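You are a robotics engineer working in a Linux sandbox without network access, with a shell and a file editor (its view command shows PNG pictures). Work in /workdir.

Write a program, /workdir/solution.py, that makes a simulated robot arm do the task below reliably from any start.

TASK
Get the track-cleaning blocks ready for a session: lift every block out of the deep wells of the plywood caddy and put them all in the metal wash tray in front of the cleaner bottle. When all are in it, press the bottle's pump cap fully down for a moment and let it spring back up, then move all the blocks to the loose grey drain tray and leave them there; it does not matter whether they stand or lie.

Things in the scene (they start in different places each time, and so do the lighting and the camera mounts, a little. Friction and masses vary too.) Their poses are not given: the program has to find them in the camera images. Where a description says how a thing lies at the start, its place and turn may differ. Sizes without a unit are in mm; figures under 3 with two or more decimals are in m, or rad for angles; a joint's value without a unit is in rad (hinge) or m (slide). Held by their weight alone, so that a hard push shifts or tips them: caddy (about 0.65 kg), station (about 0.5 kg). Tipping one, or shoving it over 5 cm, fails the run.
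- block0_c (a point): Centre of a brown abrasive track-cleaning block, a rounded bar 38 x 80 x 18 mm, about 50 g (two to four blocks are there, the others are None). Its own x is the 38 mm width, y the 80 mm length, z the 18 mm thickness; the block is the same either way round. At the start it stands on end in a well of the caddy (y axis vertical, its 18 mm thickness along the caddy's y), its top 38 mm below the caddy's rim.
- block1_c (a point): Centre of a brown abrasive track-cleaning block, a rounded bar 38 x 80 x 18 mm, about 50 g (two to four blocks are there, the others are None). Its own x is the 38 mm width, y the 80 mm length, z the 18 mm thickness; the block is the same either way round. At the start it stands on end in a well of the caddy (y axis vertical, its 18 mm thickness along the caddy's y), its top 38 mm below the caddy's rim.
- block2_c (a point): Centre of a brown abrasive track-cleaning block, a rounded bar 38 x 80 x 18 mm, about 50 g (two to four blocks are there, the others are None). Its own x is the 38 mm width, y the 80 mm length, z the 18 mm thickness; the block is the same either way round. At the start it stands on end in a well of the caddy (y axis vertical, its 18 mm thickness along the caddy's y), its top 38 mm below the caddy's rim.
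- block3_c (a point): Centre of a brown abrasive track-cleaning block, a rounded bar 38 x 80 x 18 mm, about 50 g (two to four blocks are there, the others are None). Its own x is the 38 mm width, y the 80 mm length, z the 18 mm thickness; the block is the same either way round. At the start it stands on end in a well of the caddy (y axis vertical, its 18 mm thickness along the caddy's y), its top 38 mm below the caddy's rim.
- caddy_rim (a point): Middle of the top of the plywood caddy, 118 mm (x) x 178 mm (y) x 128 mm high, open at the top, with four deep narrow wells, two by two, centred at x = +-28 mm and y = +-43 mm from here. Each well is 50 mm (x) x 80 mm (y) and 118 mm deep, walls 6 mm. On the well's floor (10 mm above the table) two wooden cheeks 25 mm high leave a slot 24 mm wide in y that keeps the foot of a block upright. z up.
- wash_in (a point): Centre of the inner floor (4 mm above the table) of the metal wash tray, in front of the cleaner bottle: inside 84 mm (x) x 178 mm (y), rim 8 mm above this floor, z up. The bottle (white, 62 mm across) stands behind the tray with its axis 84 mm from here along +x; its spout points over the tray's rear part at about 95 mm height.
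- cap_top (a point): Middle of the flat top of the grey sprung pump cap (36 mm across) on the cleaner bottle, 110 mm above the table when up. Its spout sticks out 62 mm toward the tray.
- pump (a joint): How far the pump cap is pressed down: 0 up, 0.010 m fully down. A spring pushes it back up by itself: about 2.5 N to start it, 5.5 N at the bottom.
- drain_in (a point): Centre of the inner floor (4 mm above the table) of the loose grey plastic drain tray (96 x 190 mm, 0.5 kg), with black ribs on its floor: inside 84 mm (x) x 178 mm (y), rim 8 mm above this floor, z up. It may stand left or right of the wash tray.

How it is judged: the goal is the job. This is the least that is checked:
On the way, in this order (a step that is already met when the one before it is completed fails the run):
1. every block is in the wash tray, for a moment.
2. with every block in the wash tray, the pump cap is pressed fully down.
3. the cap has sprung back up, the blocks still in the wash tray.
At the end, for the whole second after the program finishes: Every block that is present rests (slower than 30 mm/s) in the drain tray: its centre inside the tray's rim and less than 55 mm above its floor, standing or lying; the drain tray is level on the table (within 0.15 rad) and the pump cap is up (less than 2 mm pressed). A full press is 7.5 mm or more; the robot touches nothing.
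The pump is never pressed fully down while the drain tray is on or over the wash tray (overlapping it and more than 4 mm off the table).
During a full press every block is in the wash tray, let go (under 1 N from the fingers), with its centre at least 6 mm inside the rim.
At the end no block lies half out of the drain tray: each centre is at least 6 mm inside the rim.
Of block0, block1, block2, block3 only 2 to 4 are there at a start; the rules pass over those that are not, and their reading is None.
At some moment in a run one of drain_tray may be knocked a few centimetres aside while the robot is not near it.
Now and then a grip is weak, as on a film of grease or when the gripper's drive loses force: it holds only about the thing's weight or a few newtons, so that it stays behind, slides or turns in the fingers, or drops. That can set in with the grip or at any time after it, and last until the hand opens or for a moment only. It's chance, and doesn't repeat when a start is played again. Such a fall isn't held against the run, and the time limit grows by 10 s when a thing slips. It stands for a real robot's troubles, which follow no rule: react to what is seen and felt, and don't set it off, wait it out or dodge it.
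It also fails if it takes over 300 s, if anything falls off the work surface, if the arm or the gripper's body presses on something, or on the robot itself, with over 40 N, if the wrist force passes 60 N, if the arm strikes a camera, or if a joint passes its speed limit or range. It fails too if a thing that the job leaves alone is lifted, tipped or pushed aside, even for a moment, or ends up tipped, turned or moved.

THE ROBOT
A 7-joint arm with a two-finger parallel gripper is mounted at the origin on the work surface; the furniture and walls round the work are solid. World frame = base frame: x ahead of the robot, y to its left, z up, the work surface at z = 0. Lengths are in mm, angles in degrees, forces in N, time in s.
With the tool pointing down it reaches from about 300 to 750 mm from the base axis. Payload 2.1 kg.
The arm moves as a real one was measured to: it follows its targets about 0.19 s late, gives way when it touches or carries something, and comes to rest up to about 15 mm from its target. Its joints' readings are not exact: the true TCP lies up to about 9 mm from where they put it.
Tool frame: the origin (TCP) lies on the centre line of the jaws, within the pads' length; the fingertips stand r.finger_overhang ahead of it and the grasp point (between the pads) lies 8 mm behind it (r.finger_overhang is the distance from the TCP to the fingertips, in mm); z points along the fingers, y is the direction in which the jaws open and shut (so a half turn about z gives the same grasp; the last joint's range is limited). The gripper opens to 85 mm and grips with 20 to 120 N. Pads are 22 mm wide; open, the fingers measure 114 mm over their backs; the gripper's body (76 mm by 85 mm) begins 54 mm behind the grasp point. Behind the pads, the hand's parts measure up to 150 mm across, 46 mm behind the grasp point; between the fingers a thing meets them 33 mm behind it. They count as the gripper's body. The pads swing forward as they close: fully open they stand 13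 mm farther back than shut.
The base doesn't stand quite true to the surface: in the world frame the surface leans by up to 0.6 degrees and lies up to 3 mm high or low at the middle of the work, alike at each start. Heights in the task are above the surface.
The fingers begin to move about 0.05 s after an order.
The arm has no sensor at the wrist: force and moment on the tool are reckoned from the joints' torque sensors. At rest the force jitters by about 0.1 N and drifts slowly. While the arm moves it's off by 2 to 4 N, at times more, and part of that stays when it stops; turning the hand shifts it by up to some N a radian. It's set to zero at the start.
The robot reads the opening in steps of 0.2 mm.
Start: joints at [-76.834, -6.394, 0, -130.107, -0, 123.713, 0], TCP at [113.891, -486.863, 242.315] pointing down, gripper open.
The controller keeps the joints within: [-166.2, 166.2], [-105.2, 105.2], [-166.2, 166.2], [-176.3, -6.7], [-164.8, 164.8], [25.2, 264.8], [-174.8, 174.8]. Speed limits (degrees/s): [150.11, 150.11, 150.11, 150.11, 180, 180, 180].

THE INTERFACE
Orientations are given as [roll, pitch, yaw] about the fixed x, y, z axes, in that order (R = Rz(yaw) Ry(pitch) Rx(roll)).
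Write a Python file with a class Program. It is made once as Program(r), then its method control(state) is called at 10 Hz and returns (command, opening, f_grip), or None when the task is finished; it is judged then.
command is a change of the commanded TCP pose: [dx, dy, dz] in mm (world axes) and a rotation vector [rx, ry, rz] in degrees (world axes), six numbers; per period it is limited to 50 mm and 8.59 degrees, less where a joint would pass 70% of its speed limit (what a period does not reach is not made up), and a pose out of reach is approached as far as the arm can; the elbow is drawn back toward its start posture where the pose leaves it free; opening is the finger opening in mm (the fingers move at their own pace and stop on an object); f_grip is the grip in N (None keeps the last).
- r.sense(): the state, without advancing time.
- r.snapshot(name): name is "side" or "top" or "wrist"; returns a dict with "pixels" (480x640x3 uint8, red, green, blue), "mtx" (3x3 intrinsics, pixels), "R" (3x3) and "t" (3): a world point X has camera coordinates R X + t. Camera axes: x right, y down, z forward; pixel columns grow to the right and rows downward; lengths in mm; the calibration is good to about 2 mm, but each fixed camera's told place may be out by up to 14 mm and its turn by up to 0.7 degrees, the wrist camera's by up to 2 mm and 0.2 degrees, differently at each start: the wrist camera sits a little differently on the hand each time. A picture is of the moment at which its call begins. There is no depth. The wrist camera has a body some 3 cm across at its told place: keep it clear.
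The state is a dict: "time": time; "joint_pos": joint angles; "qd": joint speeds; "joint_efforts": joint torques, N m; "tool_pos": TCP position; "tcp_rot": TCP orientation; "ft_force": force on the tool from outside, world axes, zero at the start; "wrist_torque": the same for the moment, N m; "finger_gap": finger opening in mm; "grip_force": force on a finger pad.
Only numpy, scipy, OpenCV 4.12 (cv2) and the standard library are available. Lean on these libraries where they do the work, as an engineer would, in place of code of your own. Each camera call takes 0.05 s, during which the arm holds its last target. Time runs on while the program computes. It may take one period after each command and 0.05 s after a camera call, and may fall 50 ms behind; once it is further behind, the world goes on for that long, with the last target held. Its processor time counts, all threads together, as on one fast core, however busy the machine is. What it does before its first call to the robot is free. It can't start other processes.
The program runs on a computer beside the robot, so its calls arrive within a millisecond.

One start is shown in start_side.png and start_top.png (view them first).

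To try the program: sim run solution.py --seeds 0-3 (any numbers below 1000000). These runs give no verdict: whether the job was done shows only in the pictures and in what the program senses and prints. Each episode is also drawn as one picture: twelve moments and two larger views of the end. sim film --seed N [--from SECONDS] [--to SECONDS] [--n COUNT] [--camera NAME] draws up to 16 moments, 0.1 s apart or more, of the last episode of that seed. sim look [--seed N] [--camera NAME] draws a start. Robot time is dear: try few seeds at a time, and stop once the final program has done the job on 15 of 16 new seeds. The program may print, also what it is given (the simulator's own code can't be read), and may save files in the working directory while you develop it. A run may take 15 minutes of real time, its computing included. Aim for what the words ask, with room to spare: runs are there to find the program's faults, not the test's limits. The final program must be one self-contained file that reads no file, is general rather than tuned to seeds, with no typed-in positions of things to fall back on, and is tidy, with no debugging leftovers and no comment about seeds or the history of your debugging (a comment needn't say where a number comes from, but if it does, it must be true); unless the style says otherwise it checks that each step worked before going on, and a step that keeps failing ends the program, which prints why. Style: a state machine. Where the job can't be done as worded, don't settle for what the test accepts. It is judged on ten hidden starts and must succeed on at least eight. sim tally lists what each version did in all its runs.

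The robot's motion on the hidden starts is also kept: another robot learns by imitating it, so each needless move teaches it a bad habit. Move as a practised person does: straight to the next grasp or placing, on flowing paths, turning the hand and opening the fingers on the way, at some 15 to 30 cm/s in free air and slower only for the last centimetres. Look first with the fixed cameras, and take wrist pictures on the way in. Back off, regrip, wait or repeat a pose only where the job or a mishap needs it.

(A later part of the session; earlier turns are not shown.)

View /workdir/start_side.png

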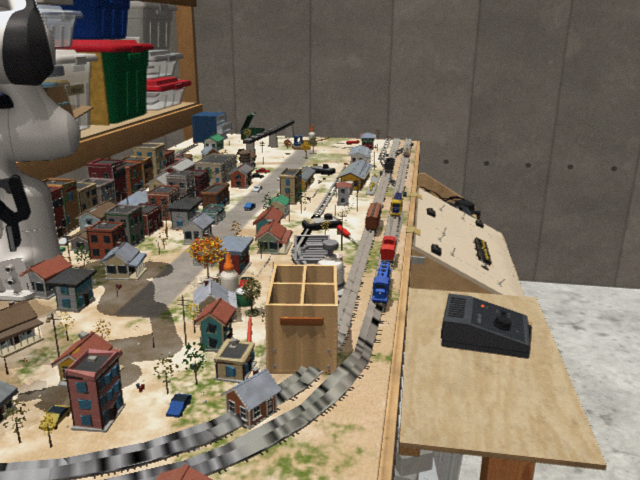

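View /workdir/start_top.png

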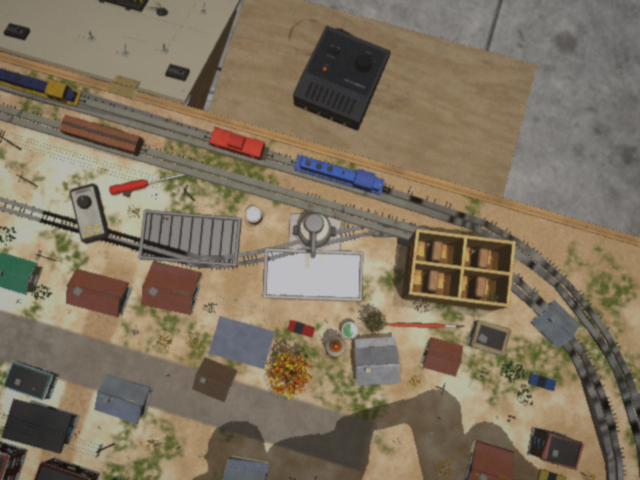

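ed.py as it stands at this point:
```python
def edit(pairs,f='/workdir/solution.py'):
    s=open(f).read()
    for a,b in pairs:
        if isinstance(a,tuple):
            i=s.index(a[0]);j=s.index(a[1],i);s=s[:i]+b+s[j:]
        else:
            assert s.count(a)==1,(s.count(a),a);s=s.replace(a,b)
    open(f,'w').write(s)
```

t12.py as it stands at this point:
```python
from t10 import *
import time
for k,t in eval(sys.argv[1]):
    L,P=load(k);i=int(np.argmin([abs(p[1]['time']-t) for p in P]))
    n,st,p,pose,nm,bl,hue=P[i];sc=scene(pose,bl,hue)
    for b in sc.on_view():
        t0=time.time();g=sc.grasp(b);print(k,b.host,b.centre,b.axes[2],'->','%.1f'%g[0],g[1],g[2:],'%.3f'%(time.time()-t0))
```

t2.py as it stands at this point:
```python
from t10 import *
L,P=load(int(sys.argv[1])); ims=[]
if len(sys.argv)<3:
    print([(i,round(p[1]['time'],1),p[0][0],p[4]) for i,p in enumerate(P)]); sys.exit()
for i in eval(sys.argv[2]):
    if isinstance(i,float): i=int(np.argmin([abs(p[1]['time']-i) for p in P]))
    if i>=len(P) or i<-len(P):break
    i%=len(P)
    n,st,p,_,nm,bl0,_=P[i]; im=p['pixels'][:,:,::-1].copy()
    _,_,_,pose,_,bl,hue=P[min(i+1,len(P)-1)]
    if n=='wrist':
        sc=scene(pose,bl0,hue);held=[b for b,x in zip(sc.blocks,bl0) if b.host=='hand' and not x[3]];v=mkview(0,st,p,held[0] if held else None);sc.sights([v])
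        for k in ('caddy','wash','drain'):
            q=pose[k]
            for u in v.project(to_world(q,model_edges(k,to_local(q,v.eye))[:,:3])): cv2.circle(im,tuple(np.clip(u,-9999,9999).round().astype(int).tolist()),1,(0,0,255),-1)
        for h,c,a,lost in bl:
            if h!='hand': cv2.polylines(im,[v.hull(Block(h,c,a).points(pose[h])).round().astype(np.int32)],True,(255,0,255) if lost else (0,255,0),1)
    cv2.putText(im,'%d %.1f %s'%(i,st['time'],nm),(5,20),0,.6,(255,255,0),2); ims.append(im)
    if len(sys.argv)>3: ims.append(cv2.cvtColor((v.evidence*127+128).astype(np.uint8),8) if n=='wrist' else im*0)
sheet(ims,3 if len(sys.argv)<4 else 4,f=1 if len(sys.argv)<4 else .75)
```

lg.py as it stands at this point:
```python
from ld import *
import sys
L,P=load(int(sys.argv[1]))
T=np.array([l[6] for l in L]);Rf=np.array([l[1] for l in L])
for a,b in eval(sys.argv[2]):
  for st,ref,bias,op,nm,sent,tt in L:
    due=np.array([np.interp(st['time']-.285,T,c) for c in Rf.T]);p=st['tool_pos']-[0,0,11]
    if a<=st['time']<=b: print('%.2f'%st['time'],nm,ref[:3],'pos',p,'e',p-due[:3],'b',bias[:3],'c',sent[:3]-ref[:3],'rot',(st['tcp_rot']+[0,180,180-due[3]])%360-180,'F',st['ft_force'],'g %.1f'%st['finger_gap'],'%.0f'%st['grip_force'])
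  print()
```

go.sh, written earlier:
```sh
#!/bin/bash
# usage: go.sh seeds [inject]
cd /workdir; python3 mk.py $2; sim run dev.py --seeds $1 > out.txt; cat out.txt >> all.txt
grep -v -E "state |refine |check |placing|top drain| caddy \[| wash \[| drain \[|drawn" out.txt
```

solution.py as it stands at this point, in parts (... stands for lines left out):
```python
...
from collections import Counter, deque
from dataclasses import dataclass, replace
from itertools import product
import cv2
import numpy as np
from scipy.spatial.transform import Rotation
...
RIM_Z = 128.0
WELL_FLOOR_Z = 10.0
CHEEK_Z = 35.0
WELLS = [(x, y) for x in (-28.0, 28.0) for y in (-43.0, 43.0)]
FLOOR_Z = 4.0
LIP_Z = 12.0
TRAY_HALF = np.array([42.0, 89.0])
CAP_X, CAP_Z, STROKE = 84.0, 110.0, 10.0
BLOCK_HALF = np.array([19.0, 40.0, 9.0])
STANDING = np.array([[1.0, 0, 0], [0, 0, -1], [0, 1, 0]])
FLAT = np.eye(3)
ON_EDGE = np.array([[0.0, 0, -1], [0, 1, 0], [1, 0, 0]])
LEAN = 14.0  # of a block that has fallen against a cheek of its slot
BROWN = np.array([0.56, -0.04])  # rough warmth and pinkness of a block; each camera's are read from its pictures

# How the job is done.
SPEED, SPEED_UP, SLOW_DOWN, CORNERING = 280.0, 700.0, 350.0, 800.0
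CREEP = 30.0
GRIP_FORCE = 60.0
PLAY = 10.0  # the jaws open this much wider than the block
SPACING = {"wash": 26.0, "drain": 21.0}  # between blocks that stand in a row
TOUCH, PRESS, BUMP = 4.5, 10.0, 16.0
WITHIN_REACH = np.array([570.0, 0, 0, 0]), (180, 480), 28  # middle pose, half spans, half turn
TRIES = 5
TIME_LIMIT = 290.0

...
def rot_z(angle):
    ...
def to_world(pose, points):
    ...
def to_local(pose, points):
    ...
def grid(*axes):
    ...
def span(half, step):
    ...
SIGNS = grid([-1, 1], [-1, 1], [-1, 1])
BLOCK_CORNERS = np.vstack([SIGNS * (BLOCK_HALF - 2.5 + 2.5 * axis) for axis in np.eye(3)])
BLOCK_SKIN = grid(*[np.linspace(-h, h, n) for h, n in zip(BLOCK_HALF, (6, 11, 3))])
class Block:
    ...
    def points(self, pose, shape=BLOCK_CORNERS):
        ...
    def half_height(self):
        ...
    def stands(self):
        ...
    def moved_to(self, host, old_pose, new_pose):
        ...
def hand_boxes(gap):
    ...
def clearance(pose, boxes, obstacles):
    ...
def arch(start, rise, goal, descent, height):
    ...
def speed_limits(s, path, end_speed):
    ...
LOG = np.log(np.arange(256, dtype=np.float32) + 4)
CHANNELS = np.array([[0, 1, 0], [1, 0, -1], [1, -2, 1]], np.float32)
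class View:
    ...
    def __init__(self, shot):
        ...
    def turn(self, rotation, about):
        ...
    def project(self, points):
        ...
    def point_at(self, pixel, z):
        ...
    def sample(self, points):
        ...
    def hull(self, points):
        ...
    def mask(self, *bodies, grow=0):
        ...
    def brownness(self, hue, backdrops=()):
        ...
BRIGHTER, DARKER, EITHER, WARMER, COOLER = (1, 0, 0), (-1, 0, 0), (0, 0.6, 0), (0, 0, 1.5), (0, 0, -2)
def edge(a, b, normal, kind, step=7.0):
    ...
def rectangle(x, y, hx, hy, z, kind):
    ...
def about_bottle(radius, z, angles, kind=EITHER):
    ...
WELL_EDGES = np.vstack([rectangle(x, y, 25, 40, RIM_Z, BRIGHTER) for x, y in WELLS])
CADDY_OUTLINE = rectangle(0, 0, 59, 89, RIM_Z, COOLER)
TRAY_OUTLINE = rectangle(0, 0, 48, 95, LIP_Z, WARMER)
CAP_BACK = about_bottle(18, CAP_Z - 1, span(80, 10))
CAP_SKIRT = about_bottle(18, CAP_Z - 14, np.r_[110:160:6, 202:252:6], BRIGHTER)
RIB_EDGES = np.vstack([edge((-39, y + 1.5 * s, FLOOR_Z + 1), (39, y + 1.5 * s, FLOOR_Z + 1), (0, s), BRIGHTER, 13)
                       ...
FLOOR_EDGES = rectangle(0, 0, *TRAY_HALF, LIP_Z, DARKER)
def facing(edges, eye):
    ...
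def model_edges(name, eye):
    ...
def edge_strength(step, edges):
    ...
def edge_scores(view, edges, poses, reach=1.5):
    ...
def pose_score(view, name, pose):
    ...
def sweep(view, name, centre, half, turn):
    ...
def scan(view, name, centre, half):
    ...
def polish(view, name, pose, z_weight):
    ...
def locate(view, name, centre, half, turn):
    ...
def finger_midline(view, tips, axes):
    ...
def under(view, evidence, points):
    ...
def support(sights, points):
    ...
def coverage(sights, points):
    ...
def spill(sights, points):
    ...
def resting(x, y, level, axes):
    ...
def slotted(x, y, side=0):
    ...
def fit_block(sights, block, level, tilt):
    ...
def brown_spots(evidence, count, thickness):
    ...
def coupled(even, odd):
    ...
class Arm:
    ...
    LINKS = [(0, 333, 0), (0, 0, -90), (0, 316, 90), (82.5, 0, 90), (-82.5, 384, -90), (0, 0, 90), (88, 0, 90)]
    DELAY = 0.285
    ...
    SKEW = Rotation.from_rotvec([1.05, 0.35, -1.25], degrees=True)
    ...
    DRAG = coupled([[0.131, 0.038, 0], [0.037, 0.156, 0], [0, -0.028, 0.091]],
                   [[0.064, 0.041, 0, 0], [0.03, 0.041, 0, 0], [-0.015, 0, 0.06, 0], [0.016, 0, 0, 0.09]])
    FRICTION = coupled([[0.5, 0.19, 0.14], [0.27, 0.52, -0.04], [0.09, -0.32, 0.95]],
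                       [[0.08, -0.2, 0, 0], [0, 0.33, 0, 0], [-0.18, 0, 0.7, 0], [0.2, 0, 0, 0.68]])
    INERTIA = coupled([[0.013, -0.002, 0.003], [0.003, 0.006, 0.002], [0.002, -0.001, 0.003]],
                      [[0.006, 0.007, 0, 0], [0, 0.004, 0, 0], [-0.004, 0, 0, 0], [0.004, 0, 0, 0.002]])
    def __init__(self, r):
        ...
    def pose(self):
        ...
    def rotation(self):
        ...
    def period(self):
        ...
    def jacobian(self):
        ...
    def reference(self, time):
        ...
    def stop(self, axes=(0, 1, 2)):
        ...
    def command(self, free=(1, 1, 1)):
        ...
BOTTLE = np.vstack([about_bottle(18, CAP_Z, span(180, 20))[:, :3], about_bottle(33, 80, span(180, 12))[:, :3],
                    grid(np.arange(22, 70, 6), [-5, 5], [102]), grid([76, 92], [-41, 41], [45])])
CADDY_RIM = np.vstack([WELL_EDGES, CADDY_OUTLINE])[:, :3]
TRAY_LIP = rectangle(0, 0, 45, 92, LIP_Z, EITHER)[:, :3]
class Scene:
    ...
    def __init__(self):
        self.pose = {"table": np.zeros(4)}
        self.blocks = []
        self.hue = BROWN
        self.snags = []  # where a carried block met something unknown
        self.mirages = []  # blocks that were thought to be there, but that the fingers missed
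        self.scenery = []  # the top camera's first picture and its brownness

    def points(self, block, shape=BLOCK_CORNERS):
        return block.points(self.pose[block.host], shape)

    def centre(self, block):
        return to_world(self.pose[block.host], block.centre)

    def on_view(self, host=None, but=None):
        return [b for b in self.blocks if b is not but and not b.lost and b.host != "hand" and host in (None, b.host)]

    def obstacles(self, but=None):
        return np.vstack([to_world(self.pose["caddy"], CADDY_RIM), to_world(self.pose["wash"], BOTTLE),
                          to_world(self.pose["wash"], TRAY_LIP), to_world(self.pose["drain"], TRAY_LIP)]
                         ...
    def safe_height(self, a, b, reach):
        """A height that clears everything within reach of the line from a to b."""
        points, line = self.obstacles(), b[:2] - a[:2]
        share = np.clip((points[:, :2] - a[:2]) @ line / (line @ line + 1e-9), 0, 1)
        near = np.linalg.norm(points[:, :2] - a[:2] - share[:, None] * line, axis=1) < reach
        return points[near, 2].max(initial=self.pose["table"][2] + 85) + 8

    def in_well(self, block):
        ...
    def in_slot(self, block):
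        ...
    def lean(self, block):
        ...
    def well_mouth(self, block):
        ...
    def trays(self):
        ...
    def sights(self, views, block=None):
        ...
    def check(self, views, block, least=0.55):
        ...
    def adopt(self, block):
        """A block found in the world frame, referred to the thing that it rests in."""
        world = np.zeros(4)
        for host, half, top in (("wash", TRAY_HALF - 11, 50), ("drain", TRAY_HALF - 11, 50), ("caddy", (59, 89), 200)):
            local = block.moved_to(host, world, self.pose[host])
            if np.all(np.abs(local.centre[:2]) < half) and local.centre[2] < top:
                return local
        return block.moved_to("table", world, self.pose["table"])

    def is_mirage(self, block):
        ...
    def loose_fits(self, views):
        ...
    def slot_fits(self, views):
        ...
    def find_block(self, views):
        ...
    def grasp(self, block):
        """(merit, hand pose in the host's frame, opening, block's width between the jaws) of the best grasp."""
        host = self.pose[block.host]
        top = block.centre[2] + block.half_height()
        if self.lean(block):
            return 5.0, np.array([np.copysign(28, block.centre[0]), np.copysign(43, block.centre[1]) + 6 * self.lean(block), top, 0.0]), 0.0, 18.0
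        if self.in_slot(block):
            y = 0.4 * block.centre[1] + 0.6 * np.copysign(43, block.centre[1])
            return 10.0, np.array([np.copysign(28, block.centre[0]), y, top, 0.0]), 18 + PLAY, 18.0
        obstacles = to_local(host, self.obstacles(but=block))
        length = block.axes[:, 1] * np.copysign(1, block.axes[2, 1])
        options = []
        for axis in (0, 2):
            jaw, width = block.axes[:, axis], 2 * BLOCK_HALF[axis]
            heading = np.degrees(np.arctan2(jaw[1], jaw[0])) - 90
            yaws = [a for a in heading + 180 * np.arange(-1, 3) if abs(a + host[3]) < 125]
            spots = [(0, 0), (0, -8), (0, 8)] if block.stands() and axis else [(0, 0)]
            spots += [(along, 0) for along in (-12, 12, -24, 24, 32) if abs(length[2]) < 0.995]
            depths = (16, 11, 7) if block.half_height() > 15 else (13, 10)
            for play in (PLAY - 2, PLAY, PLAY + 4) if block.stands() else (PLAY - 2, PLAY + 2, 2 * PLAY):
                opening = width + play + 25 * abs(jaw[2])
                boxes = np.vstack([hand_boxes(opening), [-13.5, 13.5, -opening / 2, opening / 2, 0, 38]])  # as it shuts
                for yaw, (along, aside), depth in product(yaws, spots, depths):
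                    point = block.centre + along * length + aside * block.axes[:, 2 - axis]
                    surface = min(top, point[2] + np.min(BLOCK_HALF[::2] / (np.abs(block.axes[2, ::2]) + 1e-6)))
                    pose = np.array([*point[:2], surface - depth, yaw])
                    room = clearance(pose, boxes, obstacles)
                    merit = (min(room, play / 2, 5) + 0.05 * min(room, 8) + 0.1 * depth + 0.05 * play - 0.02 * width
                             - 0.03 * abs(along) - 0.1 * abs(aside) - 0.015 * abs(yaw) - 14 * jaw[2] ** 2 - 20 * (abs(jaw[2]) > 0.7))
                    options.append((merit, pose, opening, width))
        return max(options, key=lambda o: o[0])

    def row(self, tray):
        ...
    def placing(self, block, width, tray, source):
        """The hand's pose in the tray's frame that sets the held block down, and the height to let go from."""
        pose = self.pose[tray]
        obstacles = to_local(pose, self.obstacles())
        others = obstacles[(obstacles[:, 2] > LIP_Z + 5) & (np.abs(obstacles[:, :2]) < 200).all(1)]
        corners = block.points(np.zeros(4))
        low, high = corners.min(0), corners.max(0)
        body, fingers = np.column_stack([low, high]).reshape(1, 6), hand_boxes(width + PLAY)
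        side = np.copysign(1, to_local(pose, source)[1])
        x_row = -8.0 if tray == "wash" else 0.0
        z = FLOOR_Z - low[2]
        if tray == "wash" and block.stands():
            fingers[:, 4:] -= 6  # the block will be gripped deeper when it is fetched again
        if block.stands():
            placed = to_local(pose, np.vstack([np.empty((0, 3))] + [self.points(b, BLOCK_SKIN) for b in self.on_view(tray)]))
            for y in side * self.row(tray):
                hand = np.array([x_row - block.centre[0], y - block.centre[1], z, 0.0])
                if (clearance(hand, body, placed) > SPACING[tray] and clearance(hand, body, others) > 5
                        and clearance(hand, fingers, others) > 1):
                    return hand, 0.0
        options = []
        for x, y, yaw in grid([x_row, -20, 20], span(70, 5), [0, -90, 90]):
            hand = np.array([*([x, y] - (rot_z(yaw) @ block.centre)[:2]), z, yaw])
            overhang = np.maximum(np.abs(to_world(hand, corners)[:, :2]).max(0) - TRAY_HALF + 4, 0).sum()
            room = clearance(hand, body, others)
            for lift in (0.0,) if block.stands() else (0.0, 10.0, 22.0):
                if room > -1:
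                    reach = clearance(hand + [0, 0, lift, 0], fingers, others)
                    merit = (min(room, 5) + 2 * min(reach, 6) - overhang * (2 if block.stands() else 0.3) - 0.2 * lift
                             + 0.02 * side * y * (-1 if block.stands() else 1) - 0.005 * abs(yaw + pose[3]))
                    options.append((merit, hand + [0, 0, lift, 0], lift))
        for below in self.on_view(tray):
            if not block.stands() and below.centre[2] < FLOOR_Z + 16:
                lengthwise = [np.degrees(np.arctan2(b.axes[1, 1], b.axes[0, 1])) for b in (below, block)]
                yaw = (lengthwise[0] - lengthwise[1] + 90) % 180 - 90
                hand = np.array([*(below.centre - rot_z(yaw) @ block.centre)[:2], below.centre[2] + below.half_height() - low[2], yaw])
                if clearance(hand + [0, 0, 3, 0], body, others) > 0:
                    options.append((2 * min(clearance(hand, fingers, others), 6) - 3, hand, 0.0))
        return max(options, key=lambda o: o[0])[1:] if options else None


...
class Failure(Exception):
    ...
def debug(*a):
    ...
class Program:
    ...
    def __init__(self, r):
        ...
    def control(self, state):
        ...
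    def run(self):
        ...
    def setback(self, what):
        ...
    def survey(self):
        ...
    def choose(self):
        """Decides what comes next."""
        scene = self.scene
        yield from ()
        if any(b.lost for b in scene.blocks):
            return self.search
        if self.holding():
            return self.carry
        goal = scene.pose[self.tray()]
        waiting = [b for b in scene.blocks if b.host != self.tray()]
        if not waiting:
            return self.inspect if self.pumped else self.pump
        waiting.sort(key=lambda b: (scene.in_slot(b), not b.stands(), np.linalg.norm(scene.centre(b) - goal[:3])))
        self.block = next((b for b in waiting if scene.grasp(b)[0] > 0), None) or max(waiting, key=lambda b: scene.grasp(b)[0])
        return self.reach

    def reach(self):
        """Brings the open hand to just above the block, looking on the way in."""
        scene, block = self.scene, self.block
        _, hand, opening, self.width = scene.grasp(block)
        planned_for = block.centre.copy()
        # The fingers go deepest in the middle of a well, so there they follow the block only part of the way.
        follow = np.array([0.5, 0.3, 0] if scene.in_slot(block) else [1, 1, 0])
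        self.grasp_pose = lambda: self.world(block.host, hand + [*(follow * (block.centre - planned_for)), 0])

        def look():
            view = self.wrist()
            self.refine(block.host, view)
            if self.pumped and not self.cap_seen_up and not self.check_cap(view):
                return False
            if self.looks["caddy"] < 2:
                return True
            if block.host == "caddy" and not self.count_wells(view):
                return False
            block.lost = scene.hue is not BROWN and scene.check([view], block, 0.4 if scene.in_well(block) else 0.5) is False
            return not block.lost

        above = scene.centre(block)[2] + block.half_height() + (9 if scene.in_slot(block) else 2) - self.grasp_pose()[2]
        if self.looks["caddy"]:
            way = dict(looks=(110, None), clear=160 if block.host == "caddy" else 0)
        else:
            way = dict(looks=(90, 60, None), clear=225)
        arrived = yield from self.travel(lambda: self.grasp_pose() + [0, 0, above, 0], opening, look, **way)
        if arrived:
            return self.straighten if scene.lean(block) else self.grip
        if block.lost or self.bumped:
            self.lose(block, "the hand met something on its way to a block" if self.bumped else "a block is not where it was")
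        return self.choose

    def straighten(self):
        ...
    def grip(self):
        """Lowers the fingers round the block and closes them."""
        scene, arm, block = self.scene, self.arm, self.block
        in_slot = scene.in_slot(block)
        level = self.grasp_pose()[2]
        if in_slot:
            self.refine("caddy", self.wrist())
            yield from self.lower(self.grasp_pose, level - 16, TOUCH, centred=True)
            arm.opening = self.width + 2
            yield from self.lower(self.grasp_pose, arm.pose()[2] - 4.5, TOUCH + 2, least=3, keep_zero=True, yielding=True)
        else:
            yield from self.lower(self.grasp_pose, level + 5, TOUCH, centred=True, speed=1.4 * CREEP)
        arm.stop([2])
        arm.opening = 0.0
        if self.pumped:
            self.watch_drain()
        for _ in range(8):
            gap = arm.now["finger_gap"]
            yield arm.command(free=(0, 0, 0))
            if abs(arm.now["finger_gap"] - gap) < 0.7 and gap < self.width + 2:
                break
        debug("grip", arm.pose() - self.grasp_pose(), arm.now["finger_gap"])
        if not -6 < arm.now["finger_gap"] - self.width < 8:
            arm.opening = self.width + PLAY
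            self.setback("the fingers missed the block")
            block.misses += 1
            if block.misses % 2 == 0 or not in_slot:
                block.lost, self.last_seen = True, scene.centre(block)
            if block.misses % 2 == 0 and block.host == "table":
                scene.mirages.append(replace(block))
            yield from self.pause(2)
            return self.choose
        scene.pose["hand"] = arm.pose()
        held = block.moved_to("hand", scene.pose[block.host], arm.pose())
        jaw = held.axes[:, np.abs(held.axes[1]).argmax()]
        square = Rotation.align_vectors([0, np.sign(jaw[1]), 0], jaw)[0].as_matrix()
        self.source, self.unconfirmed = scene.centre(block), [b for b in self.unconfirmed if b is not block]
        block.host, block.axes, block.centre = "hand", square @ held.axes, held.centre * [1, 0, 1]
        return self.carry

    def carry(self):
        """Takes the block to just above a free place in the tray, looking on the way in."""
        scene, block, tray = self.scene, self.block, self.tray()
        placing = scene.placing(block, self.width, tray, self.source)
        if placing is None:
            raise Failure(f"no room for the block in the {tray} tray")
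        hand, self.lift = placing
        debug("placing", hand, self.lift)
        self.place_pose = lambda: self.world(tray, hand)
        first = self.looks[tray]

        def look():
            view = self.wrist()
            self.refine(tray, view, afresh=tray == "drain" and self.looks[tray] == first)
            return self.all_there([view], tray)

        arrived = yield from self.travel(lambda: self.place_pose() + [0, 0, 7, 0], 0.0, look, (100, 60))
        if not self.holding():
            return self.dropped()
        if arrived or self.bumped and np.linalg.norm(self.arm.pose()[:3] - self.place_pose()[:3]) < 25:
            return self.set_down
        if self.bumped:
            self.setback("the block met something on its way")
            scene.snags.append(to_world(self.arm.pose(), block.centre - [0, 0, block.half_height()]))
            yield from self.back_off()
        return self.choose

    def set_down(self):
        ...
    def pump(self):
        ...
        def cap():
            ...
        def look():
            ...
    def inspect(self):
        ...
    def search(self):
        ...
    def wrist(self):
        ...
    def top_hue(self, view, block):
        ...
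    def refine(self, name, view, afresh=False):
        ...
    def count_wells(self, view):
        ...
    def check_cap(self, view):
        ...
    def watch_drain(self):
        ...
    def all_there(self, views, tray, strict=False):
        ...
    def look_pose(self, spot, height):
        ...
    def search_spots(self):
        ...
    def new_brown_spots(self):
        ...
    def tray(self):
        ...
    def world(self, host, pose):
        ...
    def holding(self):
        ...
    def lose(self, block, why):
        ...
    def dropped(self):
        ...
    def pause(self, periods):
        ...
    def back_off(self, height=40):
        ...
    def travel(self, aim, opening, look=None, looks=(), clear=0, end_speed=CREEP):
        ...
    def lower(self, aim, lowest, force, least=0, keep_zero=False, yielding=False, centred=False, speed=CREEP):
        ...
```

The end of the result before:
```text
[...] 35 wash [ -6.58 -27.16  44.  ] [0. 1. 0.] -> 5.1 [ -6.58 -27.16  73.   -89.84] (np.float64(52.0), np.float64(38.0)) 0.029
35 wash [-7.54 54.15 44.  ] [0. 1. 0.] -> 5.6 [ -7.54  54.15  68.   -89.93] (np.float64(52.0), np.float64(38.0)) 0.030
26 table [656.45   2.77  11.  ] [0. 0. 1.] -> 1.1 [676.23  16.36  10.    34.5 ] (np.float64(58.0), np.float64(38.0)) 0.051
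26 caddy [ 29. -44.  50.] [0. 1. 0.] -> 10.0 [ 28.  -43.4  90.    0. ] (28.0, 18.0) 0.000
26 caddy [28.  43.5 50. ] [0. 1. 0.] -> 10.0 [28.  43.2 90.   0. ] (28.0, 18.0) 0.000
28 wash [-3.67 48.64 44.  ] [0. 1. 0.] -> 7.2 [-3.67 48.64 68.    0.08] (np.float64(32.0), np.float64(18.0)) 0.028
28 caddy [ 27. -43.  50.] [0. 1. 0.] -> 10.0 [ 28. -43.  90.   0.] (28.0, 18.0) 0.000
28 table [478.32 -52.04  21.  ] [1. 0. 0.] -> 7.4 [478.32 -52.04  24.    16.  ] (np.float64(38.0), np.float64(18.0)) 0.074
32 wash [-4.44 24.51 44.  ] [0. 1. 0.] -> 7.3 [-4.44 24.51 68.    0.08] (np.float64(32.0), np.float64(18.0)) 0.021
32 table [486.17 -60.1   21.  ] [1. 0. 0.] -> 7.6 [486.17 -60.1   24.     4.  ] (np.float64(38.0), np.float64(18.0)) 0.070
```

```bash
cd /workdir && cat > e32.py <<'E'
from ed import edit
edit([
("0.015 * abs(yaw) - 14","0.03 * abs(yaw) - 14"),
("else (13, 10)","else (13, 10, 8)"),
("[self.points(b, BLOCK_SKIN) for b in self.on_view(tray)]))","[self.points(b, BLOCK_SKIN) for b in self.on_view(tray) if b.stands()]))"),
("local.centre[2] < top:\n                return local","local.centre[2] < top:\n                local.centre[2] = max(local.centre[2], FLOOR_Z + local.half_height())\n                return local"),
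("self.block = next((b for b in waiting if scene.grasp(b)[0] > 0), None)","self.block = next((b for b in waiting if scene.grasp(b)[0] > 2), None)"),
])
E
python3 e32.py; export OMP_NUM_THREADS=1 OPENBLAS_NUM_THREADS=1; python3 t12.py "[(34,33.4),(35,32.),(26,10.)]"; ./go.sh 21-24 inj2.py
```

```text
34 wash [ 19.91 -24.58  44.  ] [0. 1. 0.] -> 2.8 [ 19.88 -32.58  77.    89.8 ] (np.float64(32.0), np.float64(18.0)) 0.111
34 wash [-5.41 65.24 44.  ] [0. 1. 0.] -> 5.9 [-5.41 65.24 68.    0.01] (np.float64(26.0), np.float64(18.0)) 0.085
34 wash [-6.54 24.21 44.  ] [0. 1. 0.] -> 5.8 [-6.54 24.21 68.    0.01] (np.float64(26.0), np.float64(18.0)) 0.079
34 wash [ -5.48 -56.25  11.  ] [0. 0. 1.] -> -2.6 [  5.71 -77.48  12.   -62.2 ] (np.float64(58.0), np.float64(38.0)) 0.366
35 wash [ -7.52 -65.05  44.  ] [0. 1. 0.] -> 4.3 [ -7.52 -65.05  68.   -89.56] (np.float64(52.0), np.float64(38.0)) 0.046
35 wash [-6.46 14.11 44.  ] [0. 1. 0.] -> 5.3 [-6.46 14.11 68.    0.06] (np.float64(26.0), np.float64(18.0)) 0.028
35 wash [ -6.58 -27.16  44.  ] [0. 1. 0.] -> 3.7 [ -6.58 -27.16  73.   -89.84] (np.float64(52.0), np.float64(38.0)) 0.029
35 wash [-7.54 54.15 44.  ] [0. 1. 0.] -> 5.3 [-7.54 54.15 68.    0.07] (np.float64(26.0), np.float64(18.0)) 0.035
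26 table [656.45   2.77  11.  ] [0. 0. 1.] -> 2.4 [676.23  16.36  12.    34.5 ] (np.float64(58.0), np.float64(38.0)) 0.075
26 caddy [ 29. -44.  50.] [0. 1. 0.] -> 10.0 [ 28.  -43.4  90.    0. ] (28.0, 18.0) 0.000
26 caddy [28.  43.5 50. ] [0. 1. 0.] -> 10.0 [28.  43.2 90.   0. ] (28.0, 18.0) 0.000
seed 21: ran (69.23 s, 0.48 s of it while the program computed)
  peaks (forces smoothed over 0.04 s; joint_speed as a share of its limit): {'wrist_N': 12.76, 'joint_speed': 0.38}
  printed:
    record 37
      0.1 [ 0.58 -0.02  0.58 -0.03  0.58 -0.03  0.58 -0.03] 4
      5.7 grip [ 1.88 -0.92 -7.81 -0.46] 15.94
      13.0 grip [ 1.96 -0.03 -7.71 -0.44] 15.94
      20.2 grip [ 2.02  0.02 -7.64 -0.24] 15.94
      27.7 grip [ 1.64 -0.22 -7.03 -0.17] 15.94
      33.7 press True 9.12 [-1.19  0.45 -9.12  0.14]
      35.9 grip [ 0.02  0.25 -1.48  0.34] 16.77
      41.9 grip [ 0.33 -1.46 -4.46  0.13] 16.77
    INJECT carry 5 at 42.8
    43.2 s: the block slipped out of the fingers
      45.6 adopted wash [ 29.91 -71.84  23.  ] [1. 0. 0.]
      48.0 grip [ 1.65 -0.8  -1.77 -0.21] 16.77
    50.0 s: a block has moved in the drain tray
      52.4 adopted drain [ 12.11 -58.4   13.  ] [0. 0. 1.]
      57.5 grip [ 0.69 -1.94 -2.62 -0.13] 16.77
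      63.6 grip [-1.48 -0.74 -1.49  0.15] 16.77
    Done: all 4 blocks are washed and in the drain tray.
seed 22: ran (66.58 s, 0.28 s of it while the program computed)
  peaks (forces smoothed over 0.04 s; joint_speed as a share of its limit): {'wrist_N': 12.43, 'joint_speed': 0.41}
  printed:
    record 36
      0.1 [ 0.66 -0.03  0.66 -0.03  0.67 -0.03  0.66 -0.04] 4
      4.6 grip [ 1.13 -1.54 -6.99 -0.18] 15.94
      11.9 grip [ 2.62 -0.11 -6.52  0.28] 15.94
      19.2 grip [ 2.27 -0.31 -6.43  0.06] 15.94
      26.4 grip [ 2.37 -0.41 -6.4   0.28] 15.94
      32.3 press True 10.34 [ -0.58   0.17 -10.34   0.03]
      34.5 grip [-0.26 -0.88 -2.3  -0.11] 16.77
    INJECT carry 4 at 36.2
    36.6 s: the block slipped out of the fingers
      39.3 adopted table [605.22 203.74  21.  ] [1. 0. 0.]
      42.1 grip [ 0.52  0.1  -3.73 -0.05] 16.77
      48.8 grip [ 0.89  0.57 -1.41 -0.08] 16.56
      55.4 grip [ 0.8   0.3  -3.07 -0.04] 16.77
      61.5 grip [ 0.05  0.18 -3.15 -0.25] 17.39
    Done: all 4 blocks are washed and in the drain tray.
seed 23: ran (39.82 s, 0.32 s of it while the program computed)
  peaks (forces smoothed over 0.04 s; joint_speed as a share of its limit): {'wrist_N': 14.93, 'joint_speed': 0.37}
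  printed:
    record 38
      0.2 [ 0.86 -0.26  0.68 -0.04  0.84 -0.26  0.68 -0.03] 2
      6.0 grip [ 1.86 -0.26 -8.57 -0.24] 15.94
      13.4 grip [ 1.89 -0.47 -8.89  0.18] 15.94
    INJECT carry 1 at 15.3
    13.8 s: the block slipped out of the fingers
      16.2 adopted caddy [28. 43. 50.] [0. 1. 0.]
      18.9 grip [ 1.19  0.29 -9.12 -0.36] 15.94
      25.0 press True 9.85 [-1.4   0.16 -9.85  0.04]
      27.2 grip [ 0.59 -0.41 -0.53  0.15] 16.56
      33.5 grip [ 0.36 -0.7  -5.32  0.01] 16.77
    Done: all 2 blocks are washed and in the drain tray.
seed 24: ran (56.81 s, 1.56 s of it while the program computed)
  peaks (forces smoothed over 0.04 s; joint_speed as a share of its limit): {'wrist_N': 42.24, 'joint_speed': 0.42}
  printed:
    record 39
      0.1 [ 0.61 -0.02  0.59 -0.03  0.62 -0.02  0.61 -0.02] 4
      4.8 grip [ 1.06 -1.79 -6.59 -0.46] 15.94
      11.8 grip [ 2.   -0.04 -6.11  0.24] 15.94
    INJECT carry 1 at 12.8
    13.2 s: the block slipped out of the fingers
      15.4 adopted table [ 523.49 -159.79   11.  ] [0. 0. 1.]
    17.6 s: the hand met something on its way to a block
      21.0 adopted table [ 524.35 -158.22   11.  ] [0. 0. 1.]
      24.2 grip [ 2.12 -0.1  -6.55  0.39] 15.94
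      31.9 grip [ 3.18  0.18 -6.66  0.12] 15.94
    38.5 s: the hand met something on its way to a block
      41.9 adopted table [ 524.05 -158.31   11.  ] [0. 0. 1.]
    44.2 s: the hand met something on its way to a block
      47.6 adopted table [ 524.29 -158.42   11.  ] [0. 0. 1.]
    49.8 s: the hand met something on its way to a block
      53.2 adopted table [ 524.09 -157.89   11.  ] [0. 0. 1.]
    55.5 s: the hand met something on its way to a block
    Stopped: the hand met something on its way to a block, 5 times
4 run
```

```bash
cd /workdir && export OMP_NUM_THREADS=1 OPENBLAS_NUM_THREADS=1; python3 t2.py 39 "[0,14.4,15.3,16.5,17.3,20.]"; python3 lg.py 39 "[(16.4,18.2)]" | cut -c1-200; python3 t12.py "[(39,16.5)]"; sim film --seed 24 --from 17.0 --to 17.8 --n 4 --camera side; cp pics/$(ls -t pics | head -1) b.png
```

View /workdir/a.png

View /workdir/b.png

```text
16.48 reach [ 535.1 -188.   202.4] pos [ 543.8 -191.1  223.8] e [-0.7  2.4 -3.9] b [-2.4 -0.6  3.9] c [-3.4  0.7  4.5] rot [-0.9 -0.2  1.6] F [-0.4 -1.4  0.3] g 58.0 0
16.57 reach [ 532.8 -186.7  193. ] pos [ 540.4 -190.1  215.7] e [-0.3  1.1 -3.4] b [-2.3 -0.8  4.5] c [-1.9  0.3  2.6] rot [-1.  -0.3  1.6] F [-0.4 -0.9  0.3] g 58.0 0
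16.68 reach [ 531.  -185.6  183.6] pos [ 537.6 -188.7  208.1] e [ 0.1  0.7 -2. ] b [-2.3 -1.   4.9] c [-0.4 -0.2  0. ] rot [-1.1 -0.4  1.5] F [-1.  -0.9  0.7] g 58.0 0
16.77 reach [ 529.6 -184.8  174. ] pos [ 534.8 -186.9  200.5] e [-0.   0.9 -0.5] b [-2.3 -1.1  5. ] c [-0.1 -0.5 -0.2] rot [-1.1 -0.6  1.4] F [-0.1  0.7  0.2] g 58.0 0
16.88 reach [ 528.  -183.9  157.4] pos [ 531.8 -185.   192.2] e [-0.7  1.5  0.6] b [-2.2 -1.4  4.9] c [ 0.1 -0.9 -6. ] rot [-1.  -0.7  1.3] F [-0.5  0.6  0.7] g 58.0 0
16.98 reach [ 527.2 -183.5  133.7] pos [ 529.5 -183.6  182.8] e [-1.3  1.9  0.7] b [-2.  -1.7  4.7] c [ 1.  -1.8 -6.7] rot [-1.  -0.8  1.1] F [-0.8  0.1  1.1] g 58.0 0
17.07 reach [ 527.2 -183.5  107.3] pos [ 527.5 -182.9  170.2] e [-1.8  1.8 -1.3] b [-1.6 -2.1  5. ] c [ 2.1 -2.8 -2.6] rot [-1.  -0.8  0.9] F [-1.5  0.8  1.1] g 58.0 0
17.18 reach [ 527.2 -183.5   84.9] pos [ 526.5 -182.8  151.6] e [-1.4  1.1 -2.3] b [-1.4 -2.3  5.4] c [ 2.6 -3.   3.8] rot [-0.9 -0.9  0.6] F [-0.7  0.1  1.7] g 58.0 0
17.27 reach [ 527.2 -183.5   65.9] pos [ 526.3 -183.2  128.3] e [-0.9  0.3 -1.5] b [-1.2 -2.3  5.6] c [ 3.  -3.1  3.5] rot [-0.8 -1.   0.2] F [-1.4  0.1  0.7] g 58.0 0
17.38 reach [ 527.2 -183.5   50.3] pos [ 526.5 -183.6  104.7] e [-0.7 -0.1  0.8] b [-1.1 -2.3  5.5] c [ 3.2 -3.2  2.9] rot [-0.6 -1.1  0.1] F [-1.5  0.3 -1.3] g 58.0 0
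17.48 reach [ 527.2 -183.5   38.1] pos [ 526.5 -183.6   83.8] e [-0.8 -0.1  1.8] b [-0.9 -2.3  5.2] c [ 3.2 -3.3  2.5] rot [-0.4 -1.2  0.2] F [-0.5  0.5  0.3] g 58.0 0
17.57 search [ 526.5 -183.7   72.8] pos [ 526.5 -183.7   65.8] e [-0.7 -0.2  2.3] b [-0.9 -2.3  5.2] c [-7.2  0.  13.8] rot [-0.4 -1.3  0.2] F [-29.1  11.  141.5] g 58.2 86
17.68 search [ 526.5 -183.7   86.8] pos [ 529.  -184.5   66.9] e [ 1.7 -1.  18.4] b [-1.4 -2.1  5. ] c [-8.9  0.4 14.3] rot [-0.  -1.5  0.2] F [-6.4  2.4 10.6] g 58.0 5
17.77 search [ 526.5 -183.7  107.8] pos [ 528.8 -184.5   68.3] e [ 1.7 -0.9 24.9] b [-1.8 -2.   4.7] c [-9.2  0.2 15.1] rot [ 0.  -1.5  0.2] F [-1.   0.5 -1.7] g 58.0 0
17.88 search [ 528.  -184.2   75.6] pos [ 528.  -184.2   75.6] e [ 1.5 -0.5  0.6] b [-1.8 -2.   4.7] c [-6.  -1.   7.8] rot [-0.1 -1.5  0.2] F [-1.2  0.1 -2.5] g 58.0 0
17.98 search [ 528.  -184.2   75.6] pos [ 526.8 -183.8   90.1] e [ 0.3 -0.1  0.1] b [-1.6 -2.1  4.7] c [-5.5 -1.1  7.7] rot [-0.2 -1.4  0.2] F [-1.1  1.  -0. ] g 58.0 0
18.07 search [ 528.  -184.2   91.3] pos [ 527.9 -184.   100.3] e [ 1.1 -0.3 -2.7] b [-1.6 -2.1  0.3] c [-4.9 -1.3  1.9] rot [ 0.3 -1.6  0.1] F [-1.   1.   1.6] g 58.0 0

39 caddy [-30.  -42.5  50. ] [0. 1. 0.] -> 10.0 [-28.  -42.8  90.    0. ] (28.0, 18.0) 0.000
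39 table [ 523.49 -159.79   11.  ] [0. 0. 1.] -> 3.2 [ 527.25 -183.49    7.    -81.  ] (np.float64(58.0), np.float64(38.0)) 0.355
39 caddy [ 26.  -43.5  50. ] [0. 1. 0.] -> 10.0 [ 28.  -43.2  90.    0. ] (28.0, 18.0) 0.000
39 wash [-7.59 68.76 44.  ] [0. 1. 0.] -> 7.3 [-7.59 68.76 68.    0.02] (np.float64(32.0), np.float64(18.0)) 0.072
picture: /workdir/pics/part_3_24.png
```

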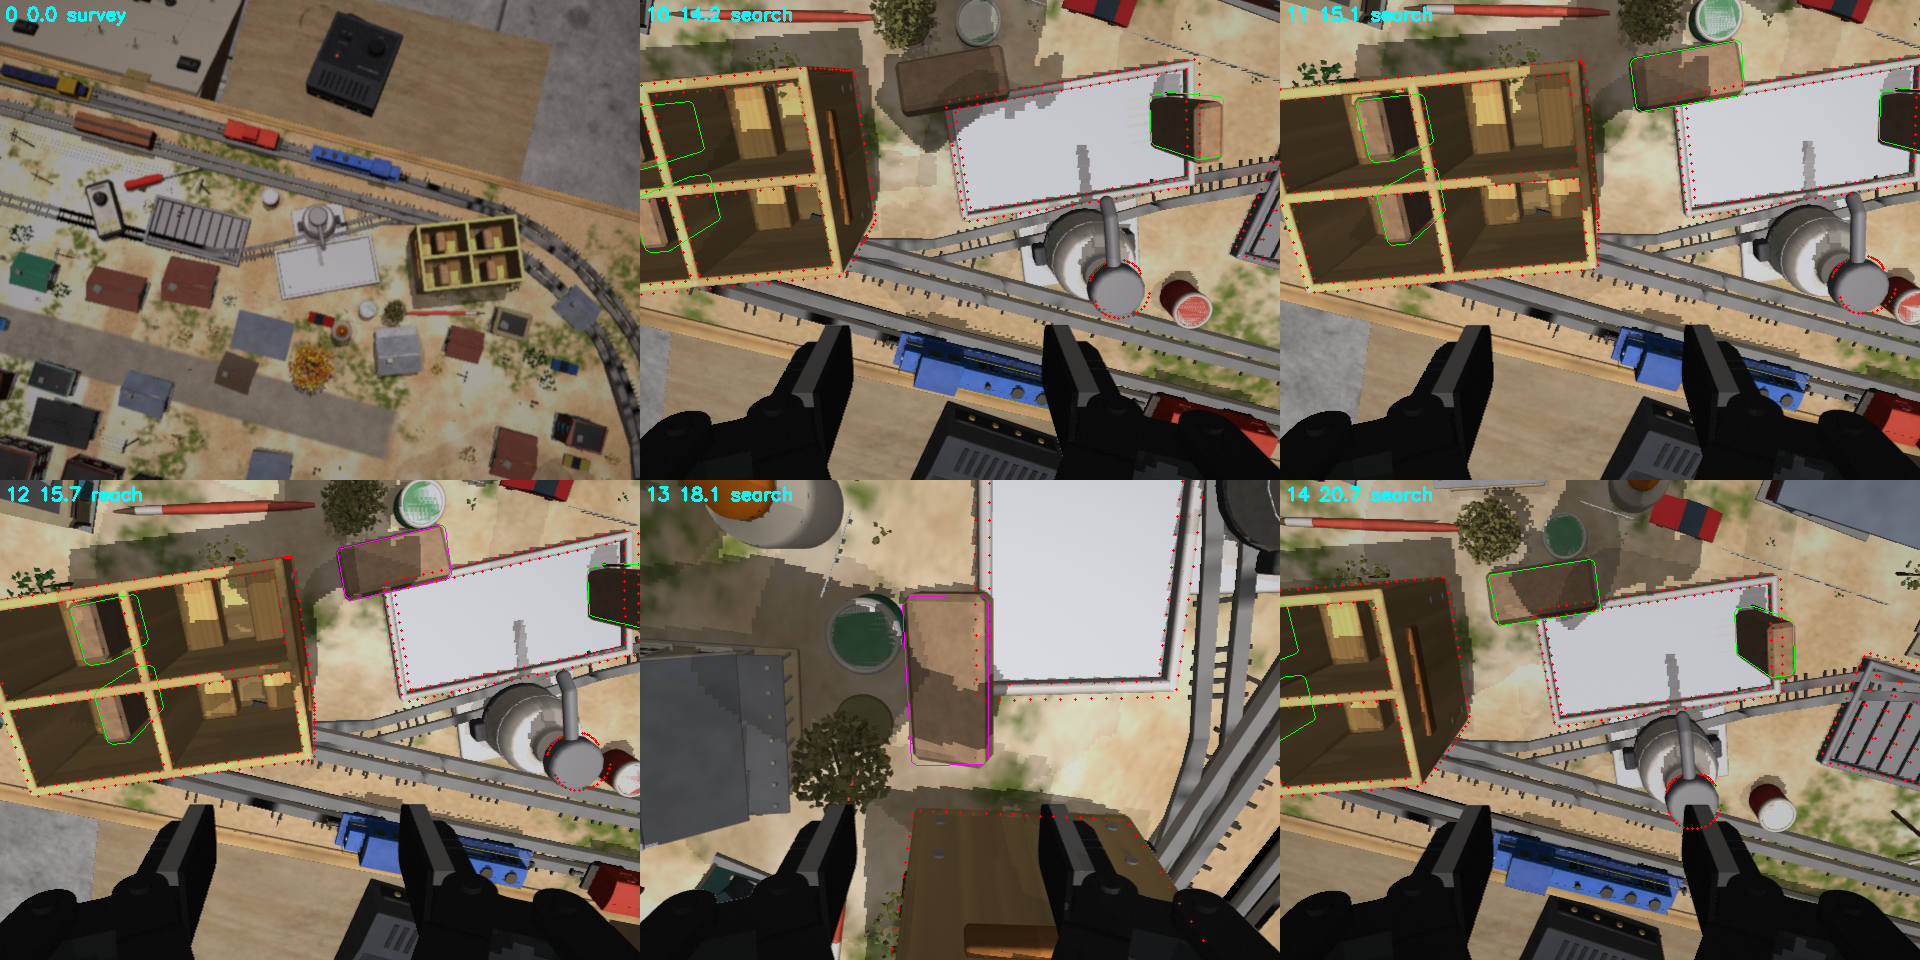

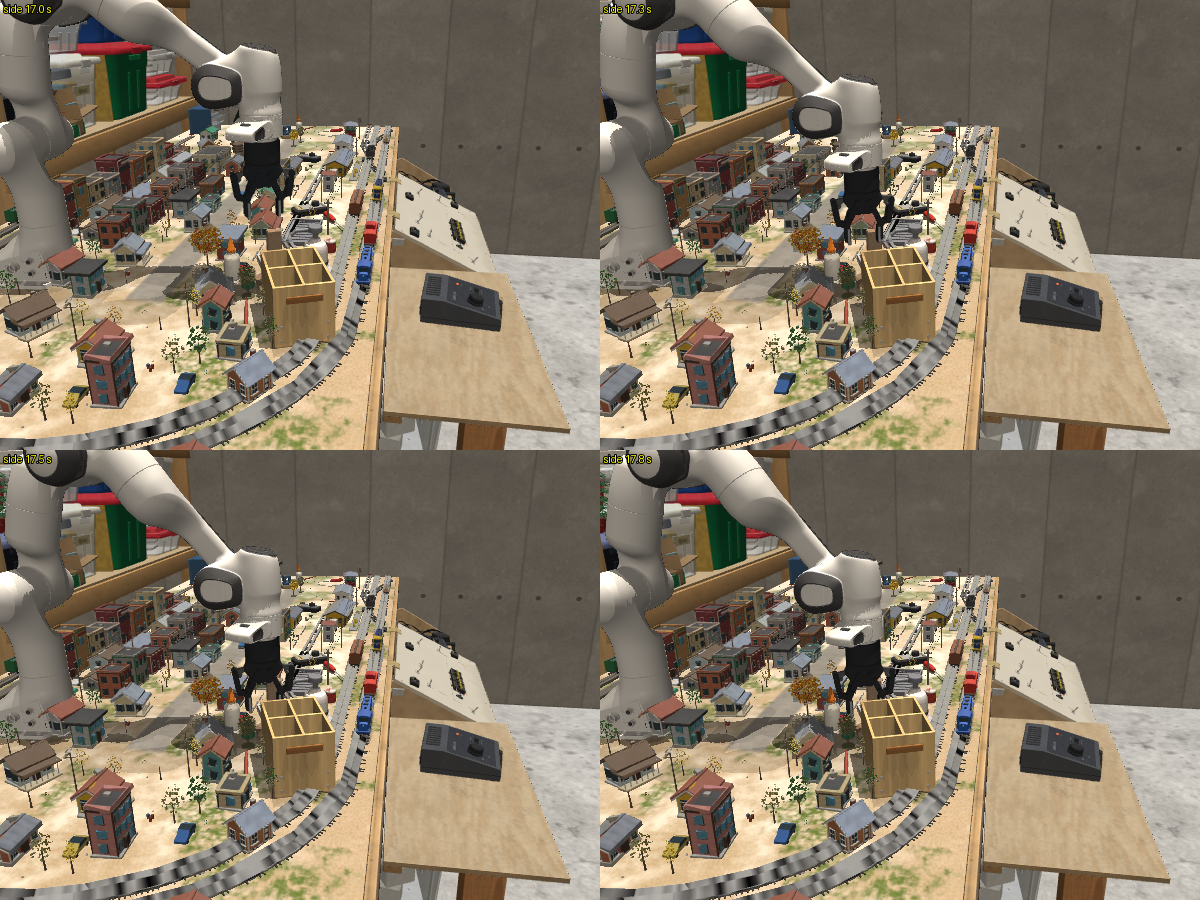

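```bash
cd /workdir && cat > e33.py <<'E'
from ed import edit
edit([
("for play in (PLAY - 2, PLAY, PLAY + 4) if block.stands() else (PLAY - 2, PLAY + 2, 2 * PLAY):","for play in (PLAY - 2, PLAY, PLAY + 4):"),
("CREEP = 30.0\n","CREEP = 30.0\nSCENERY_Z = 85.0  # below this there may be unknown things outside the trays\n"),
('self.pose["table"][2] + 85) + 8','self.pose["table"][2] + SCENERY_Z) + 8'),
("self.snags = []  # where a carried block met something unknown","self.snags = []  # where the fingers or their block met something unknown"),
('''        above = scene.centre(block)[2] + block.half_height() + (9 if scene.in_slot(block) else 2) - self.grasp_pose()[2]
''','''        height = scene.top(block) + (9 if scene.in_slot(block) else 2)
        above = (max(height, SCENERY_Z) if block.host == "table" else height) - self.grasp_pose()[2]
'''),
("    def on_view(self, host","    def top(self, block):\n        return self.centre(block)[2] + block.half_height()\n\n    def on_view(self, host"),
('''        else:
            yield from self.lower(self.grasp_pose, level + 5, TOUCH, centred=True, speed=1.4 * CREEP)
        arm.stop([2])
''','''        else:
            speed = (1.8 if block.host == "table" else 1.4) * CREEP
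            touched = yield from self.lower(self.grasp_pose, level + speed / 7, TOUCH, centred=True, speed=speed)
            if touched and arm.pose()[2] > scene.top(block) - 5:
                return self.unsnag
        arm.stop([2])
'''),
("    def carry(self):",'''    def unsnag(self):
        """Lifts the fingers off whatever they have landed on, and notes the place for the next try."""
        arm, scene = self.arm, self.scene
        arm.stop()
        if self.block.host == "table":
            side = arm.opening / 2 + 5
            scene.snags.append(to_world(arm.pose(), grid([-8, 0, 8], [-side, side], [0])))
        self.lose(self.block, "the fingers landed on something")
        yield from self.back_off(20)
        return self.choose

    def carry(self):'''),
("        scene.pose[\"hand\"] = arm.pose()\n        held =","        scene.snags.clear()\n        scene.pose[\"hand\"] = arm.pose()\n        held ="),
])
E
python3 e33.py; sed -n '/    def reach/,/    def unsnag/p' solution.py; cat > inj4.py <<'E'
_plan=dict(k=-1,t0=None,prev=None)
def _h(s,st,out):
    p=_plan
    if s.nm()=='carry' and p['prev']!='carry':
        p['k']+=1
        if p['k']==1: p['t0']=st['time']+1.0; print('INJECT')
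    p['prev']=s.nm()
    if p['t0'] and p['t0']<=st['time']<p['t0']+.15: return out[0],s.width+4,out[2]
    return out
Program.hook=_h
E
./go.sh 24-25 inj4.py
```

```text
    def reach(self):
        """Brings the open hand to just above the block, looking on the way in."""
        scene, block = self.scene, self.block
        _, hand, opening, self.width = scene.grasp(block)
        planned_for = block.centre.copy()
        # The fingers go deepest in the middle of a well, so there they follow the block only part of the way.
        follow = np.array([0.5, 0.3, 0] if scene.in_slot(block) else [1, 1, 0])
        self.grasp_pose = lambda: self.world(block.host, hand + [*(follow * (block.centre - planned_for)), 0])

        def look():
            view = self.wrist()
            self.refine(block.host, view)
            if self.pumped and not self.cap_seen_up and not self.check_cap(view):
                return False
            if self.looks["caddy"] < 2:
                return True
            if block.host == "caddy" and not self.count_wells(view):
                return False
            block.lost = scene.hue is not BROWN and scene.check([view], block, 0.4 if scene.in_well(block) else 0.5) is False
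            return not block.lost

        height = scene.top(block) + (9 if scene.in_slot(block) else 2)
        above = (max(height, SCENERY_Z) if block.host == "table" else height) - self.grasp_pose()[2]
        if self.looks["caddy"]:
            way = dict(looks=(110, None), clear=160 if block.host == "caddy" else 0)
        else:
            way = dict(looks=(90, 60, None), clear=225)
        arrived = yield from self.travel(lambda: self.grasp_pose() + [0, 0, above, 0], opening, look, **way)
        if arrived:
            return self.straighten if scene.lean(block) else self.grip
        if block.lost or self.bumped:
            self.lose(block, "the hand met something on its way to a block" if self.bumped else "a block is not where it was")
        return self.choose

    def straighten(self):
        """Draws a block that leans in its slot upright with the shut fingertips, as its top is beyond the open ones."""
        scene, arm, block = self.scene, self.arm, self.block
        self.setback("a block leans in its well")
        yield from self.lower(self.grasp_pose, self.grasp_pose()[2] - 10, 2.5, speed=0.7 * CREEP)
        arm.stop([2])
        arm.ref[2] -= 1
        for _ in range(5):
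            arm.ref[:3] -= rot_z(arm.ref[3]) @ [0, 1.7 * scene.lean(block), 0]
            yield arm.command(free=(1, 1, 0))
        yield from self.pause(2)
        block.centre[1], block.axes = np.copysign(43, block.centre[1]), STANDING
        return self.choose

    def grip(self):
        """Lowers the fingers round the block and closes them."""
        scene, arm, block = self.scene, self.arm, self.block
        in_slot = scene.in_slot(block)
        level = self.grasp_pose()[2]
        if in_slot:
            self.refine("caddy", self.wrist())
            yield from self.lower(self.grasp_pose, level - 16, TOUCH, centred=True)
            arm.opening = self.width + 2
            yield from self.lower(self.grasp_pose, arm.pose()[2] - 4.5, TOUCH + 2, least=3, keep_zero=True, yielding=True)
        else:
            speed = (1.8 if block.host == "table" else 1.4) * CREEP
            touched = yield from self.lower(self.grasp_pose, level + speed / 7, TOUCH, centred=True, speed=speed)
            if touched and arm.pose()[2] > scene.top(block) - 5:
                return self.unsnag
        arm.stop([2])
        arm.opening = 0.0
        if self.pumped:
            self.watch_drain()
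        for _ in range(8):
            gap = arm.now["finger_gap"]
            yield arm.command(free=(0, 0, 0))
            if abs(arm.now["finger_gap"] - gap) < 0.7 and gap < self.width + 2:
                break
        debug("grip", arm.pose() - self.grasp_pose(), arm.now["finger_gap"])
        if not -6 < arm.now["finger_gap"] - self.width < 8:
            arm.opening = self.width + PLAY
            self.setback("the fingers missed the block")
            block.misses += 1
            if block.misses % 2 == 0 or not in_slot:
                block.lost, self.last_seen = True, scene.centre(block)
            if block.misses % 2 == 0 and block.host == "table":
                scene.mirages.append(replace(block))
            yield from self.pause(2)
            return self.choose
        scene.snags.clear()
        scene.pose["hand"] = arm.pose()
        held = block.moved_to("hand", scene.pose[block.host], arm.pose())
        jaw = held.axes[:, np.abs(held.axes[1]).argmax()]
        square = Rotation.align_vectors([0, np.sign(jaw[1]), 0], jaw)[0].as_matrix()
        self.source, self.unconfirmed = scene.centre(block), [b for b in self.unconfirmed if b is not block]
        block.host, block.axes, block.centre = "hand", square @ held.axes, held.centre * [1, 0, 1]
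        return self.carry

    def unsnag(self):
seed 24: ran (53.43 s, 1.38 s of it while the program computed)
  peaks (forces smoothed over 0.04 s; joint_speed as a share of its limit): {'wrist_N': 16.07, 'joint_speed': 0.29}
  printed:
    record 40
      0.1 [ 0.61 -0.02  0.59 -0.03  0.62 -0.02  0.61 -0.02] 4
      4.8 grip [ 1.07 -1.79 -6.6  -0.47] 15.94
      11.8 grip [ 2.   -0.11 -6.08  0.21] 15.94
    INJECT
    13.2 s: the block slipped out of the fingers
      15.4 adopted caddy [-33.51  72.56  75.  ] [0. 1. 0.]
      18.2 grip [ 2.33 -0.02 -6.49  0.39] 15.94
      25.8 grip [ 2.68  0.2  -6.47  0.19] 15.94
    31.3 s: the hand met something on its way to a block
      33.5 adopted caddy [-32.61  71.64  75.  ] [0. 1. 0.]
    34.9 s: the fingers landed on something
      37.8 adopted caddy [-32.71  71.74  75.  ] [0. 1. 0.]
    39.2 s: the fingers landed on something
      42.1 adopted caddy [-32.63  71.6   75.  ] [0. 1. 0.]
    43.5 s: the fingers landed on something
      46.4 adopted caddy [-31.59  71.66  75.  ] [0. 1. 0.]
    47.8 s: the fingers landed on something
      50.7 adopted caddy [-33.53  71.45  75.  ] [0. 1. 0.]
    52.1 s: the fingers landed on something
    Stopped: the fingers landed on something, 5 times
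seed 25: ran (72.36 s, 0.41 s of it while the program computed)
  peaks (forces smoothed over 0.04 s; joint_speed as a share of its limit): {'wrist_N': 18.19, 'joint_speed': 0.49}
  printed:
    record 41
      0.2 [ 0.6  -0.01  0.6  -0.02  0.59 -0.02  0.59 -0.02] 4
      5.5 grip [ 2.28 -0.6  -7.59 -0.41] 15.94
      12.8 grip [ 2.79 -0.44 -7.68 -0.03] 15.94
    INJECT
    14.2 s: the block slipped out of the fingers
      16.6 adopted caddy [ 39.06 -56.93 147.  ] [1. 0. 0.]
      18.3 grip [ 0.21  1.71 -0.65  0.14] 16.56
      25.4 grip [ 1.47  2.02 -7.89 -0.22] 15.94
      32.6 grip [ 1.57 -0.01 -6.01 -0.17] 15.73
      40.9 press True 8.78 [ 0.66  1.3  -8.78 -0.4 ]
      43.0 grip [ 0.2  -0.28 -1.09  0.06] 16.77
      49.7 grip [ 0.42 -1.32 -1.61 -0.49] 16.77
      56.9 grip [-0.12 -0.13 -1.3  -0.16] 16.56
      65.6 grip [-0.3  -0.27 -1.18 -0.  ] 15.73
    Done: all 4 blocks are washed and in the drain tray.
2 run
```

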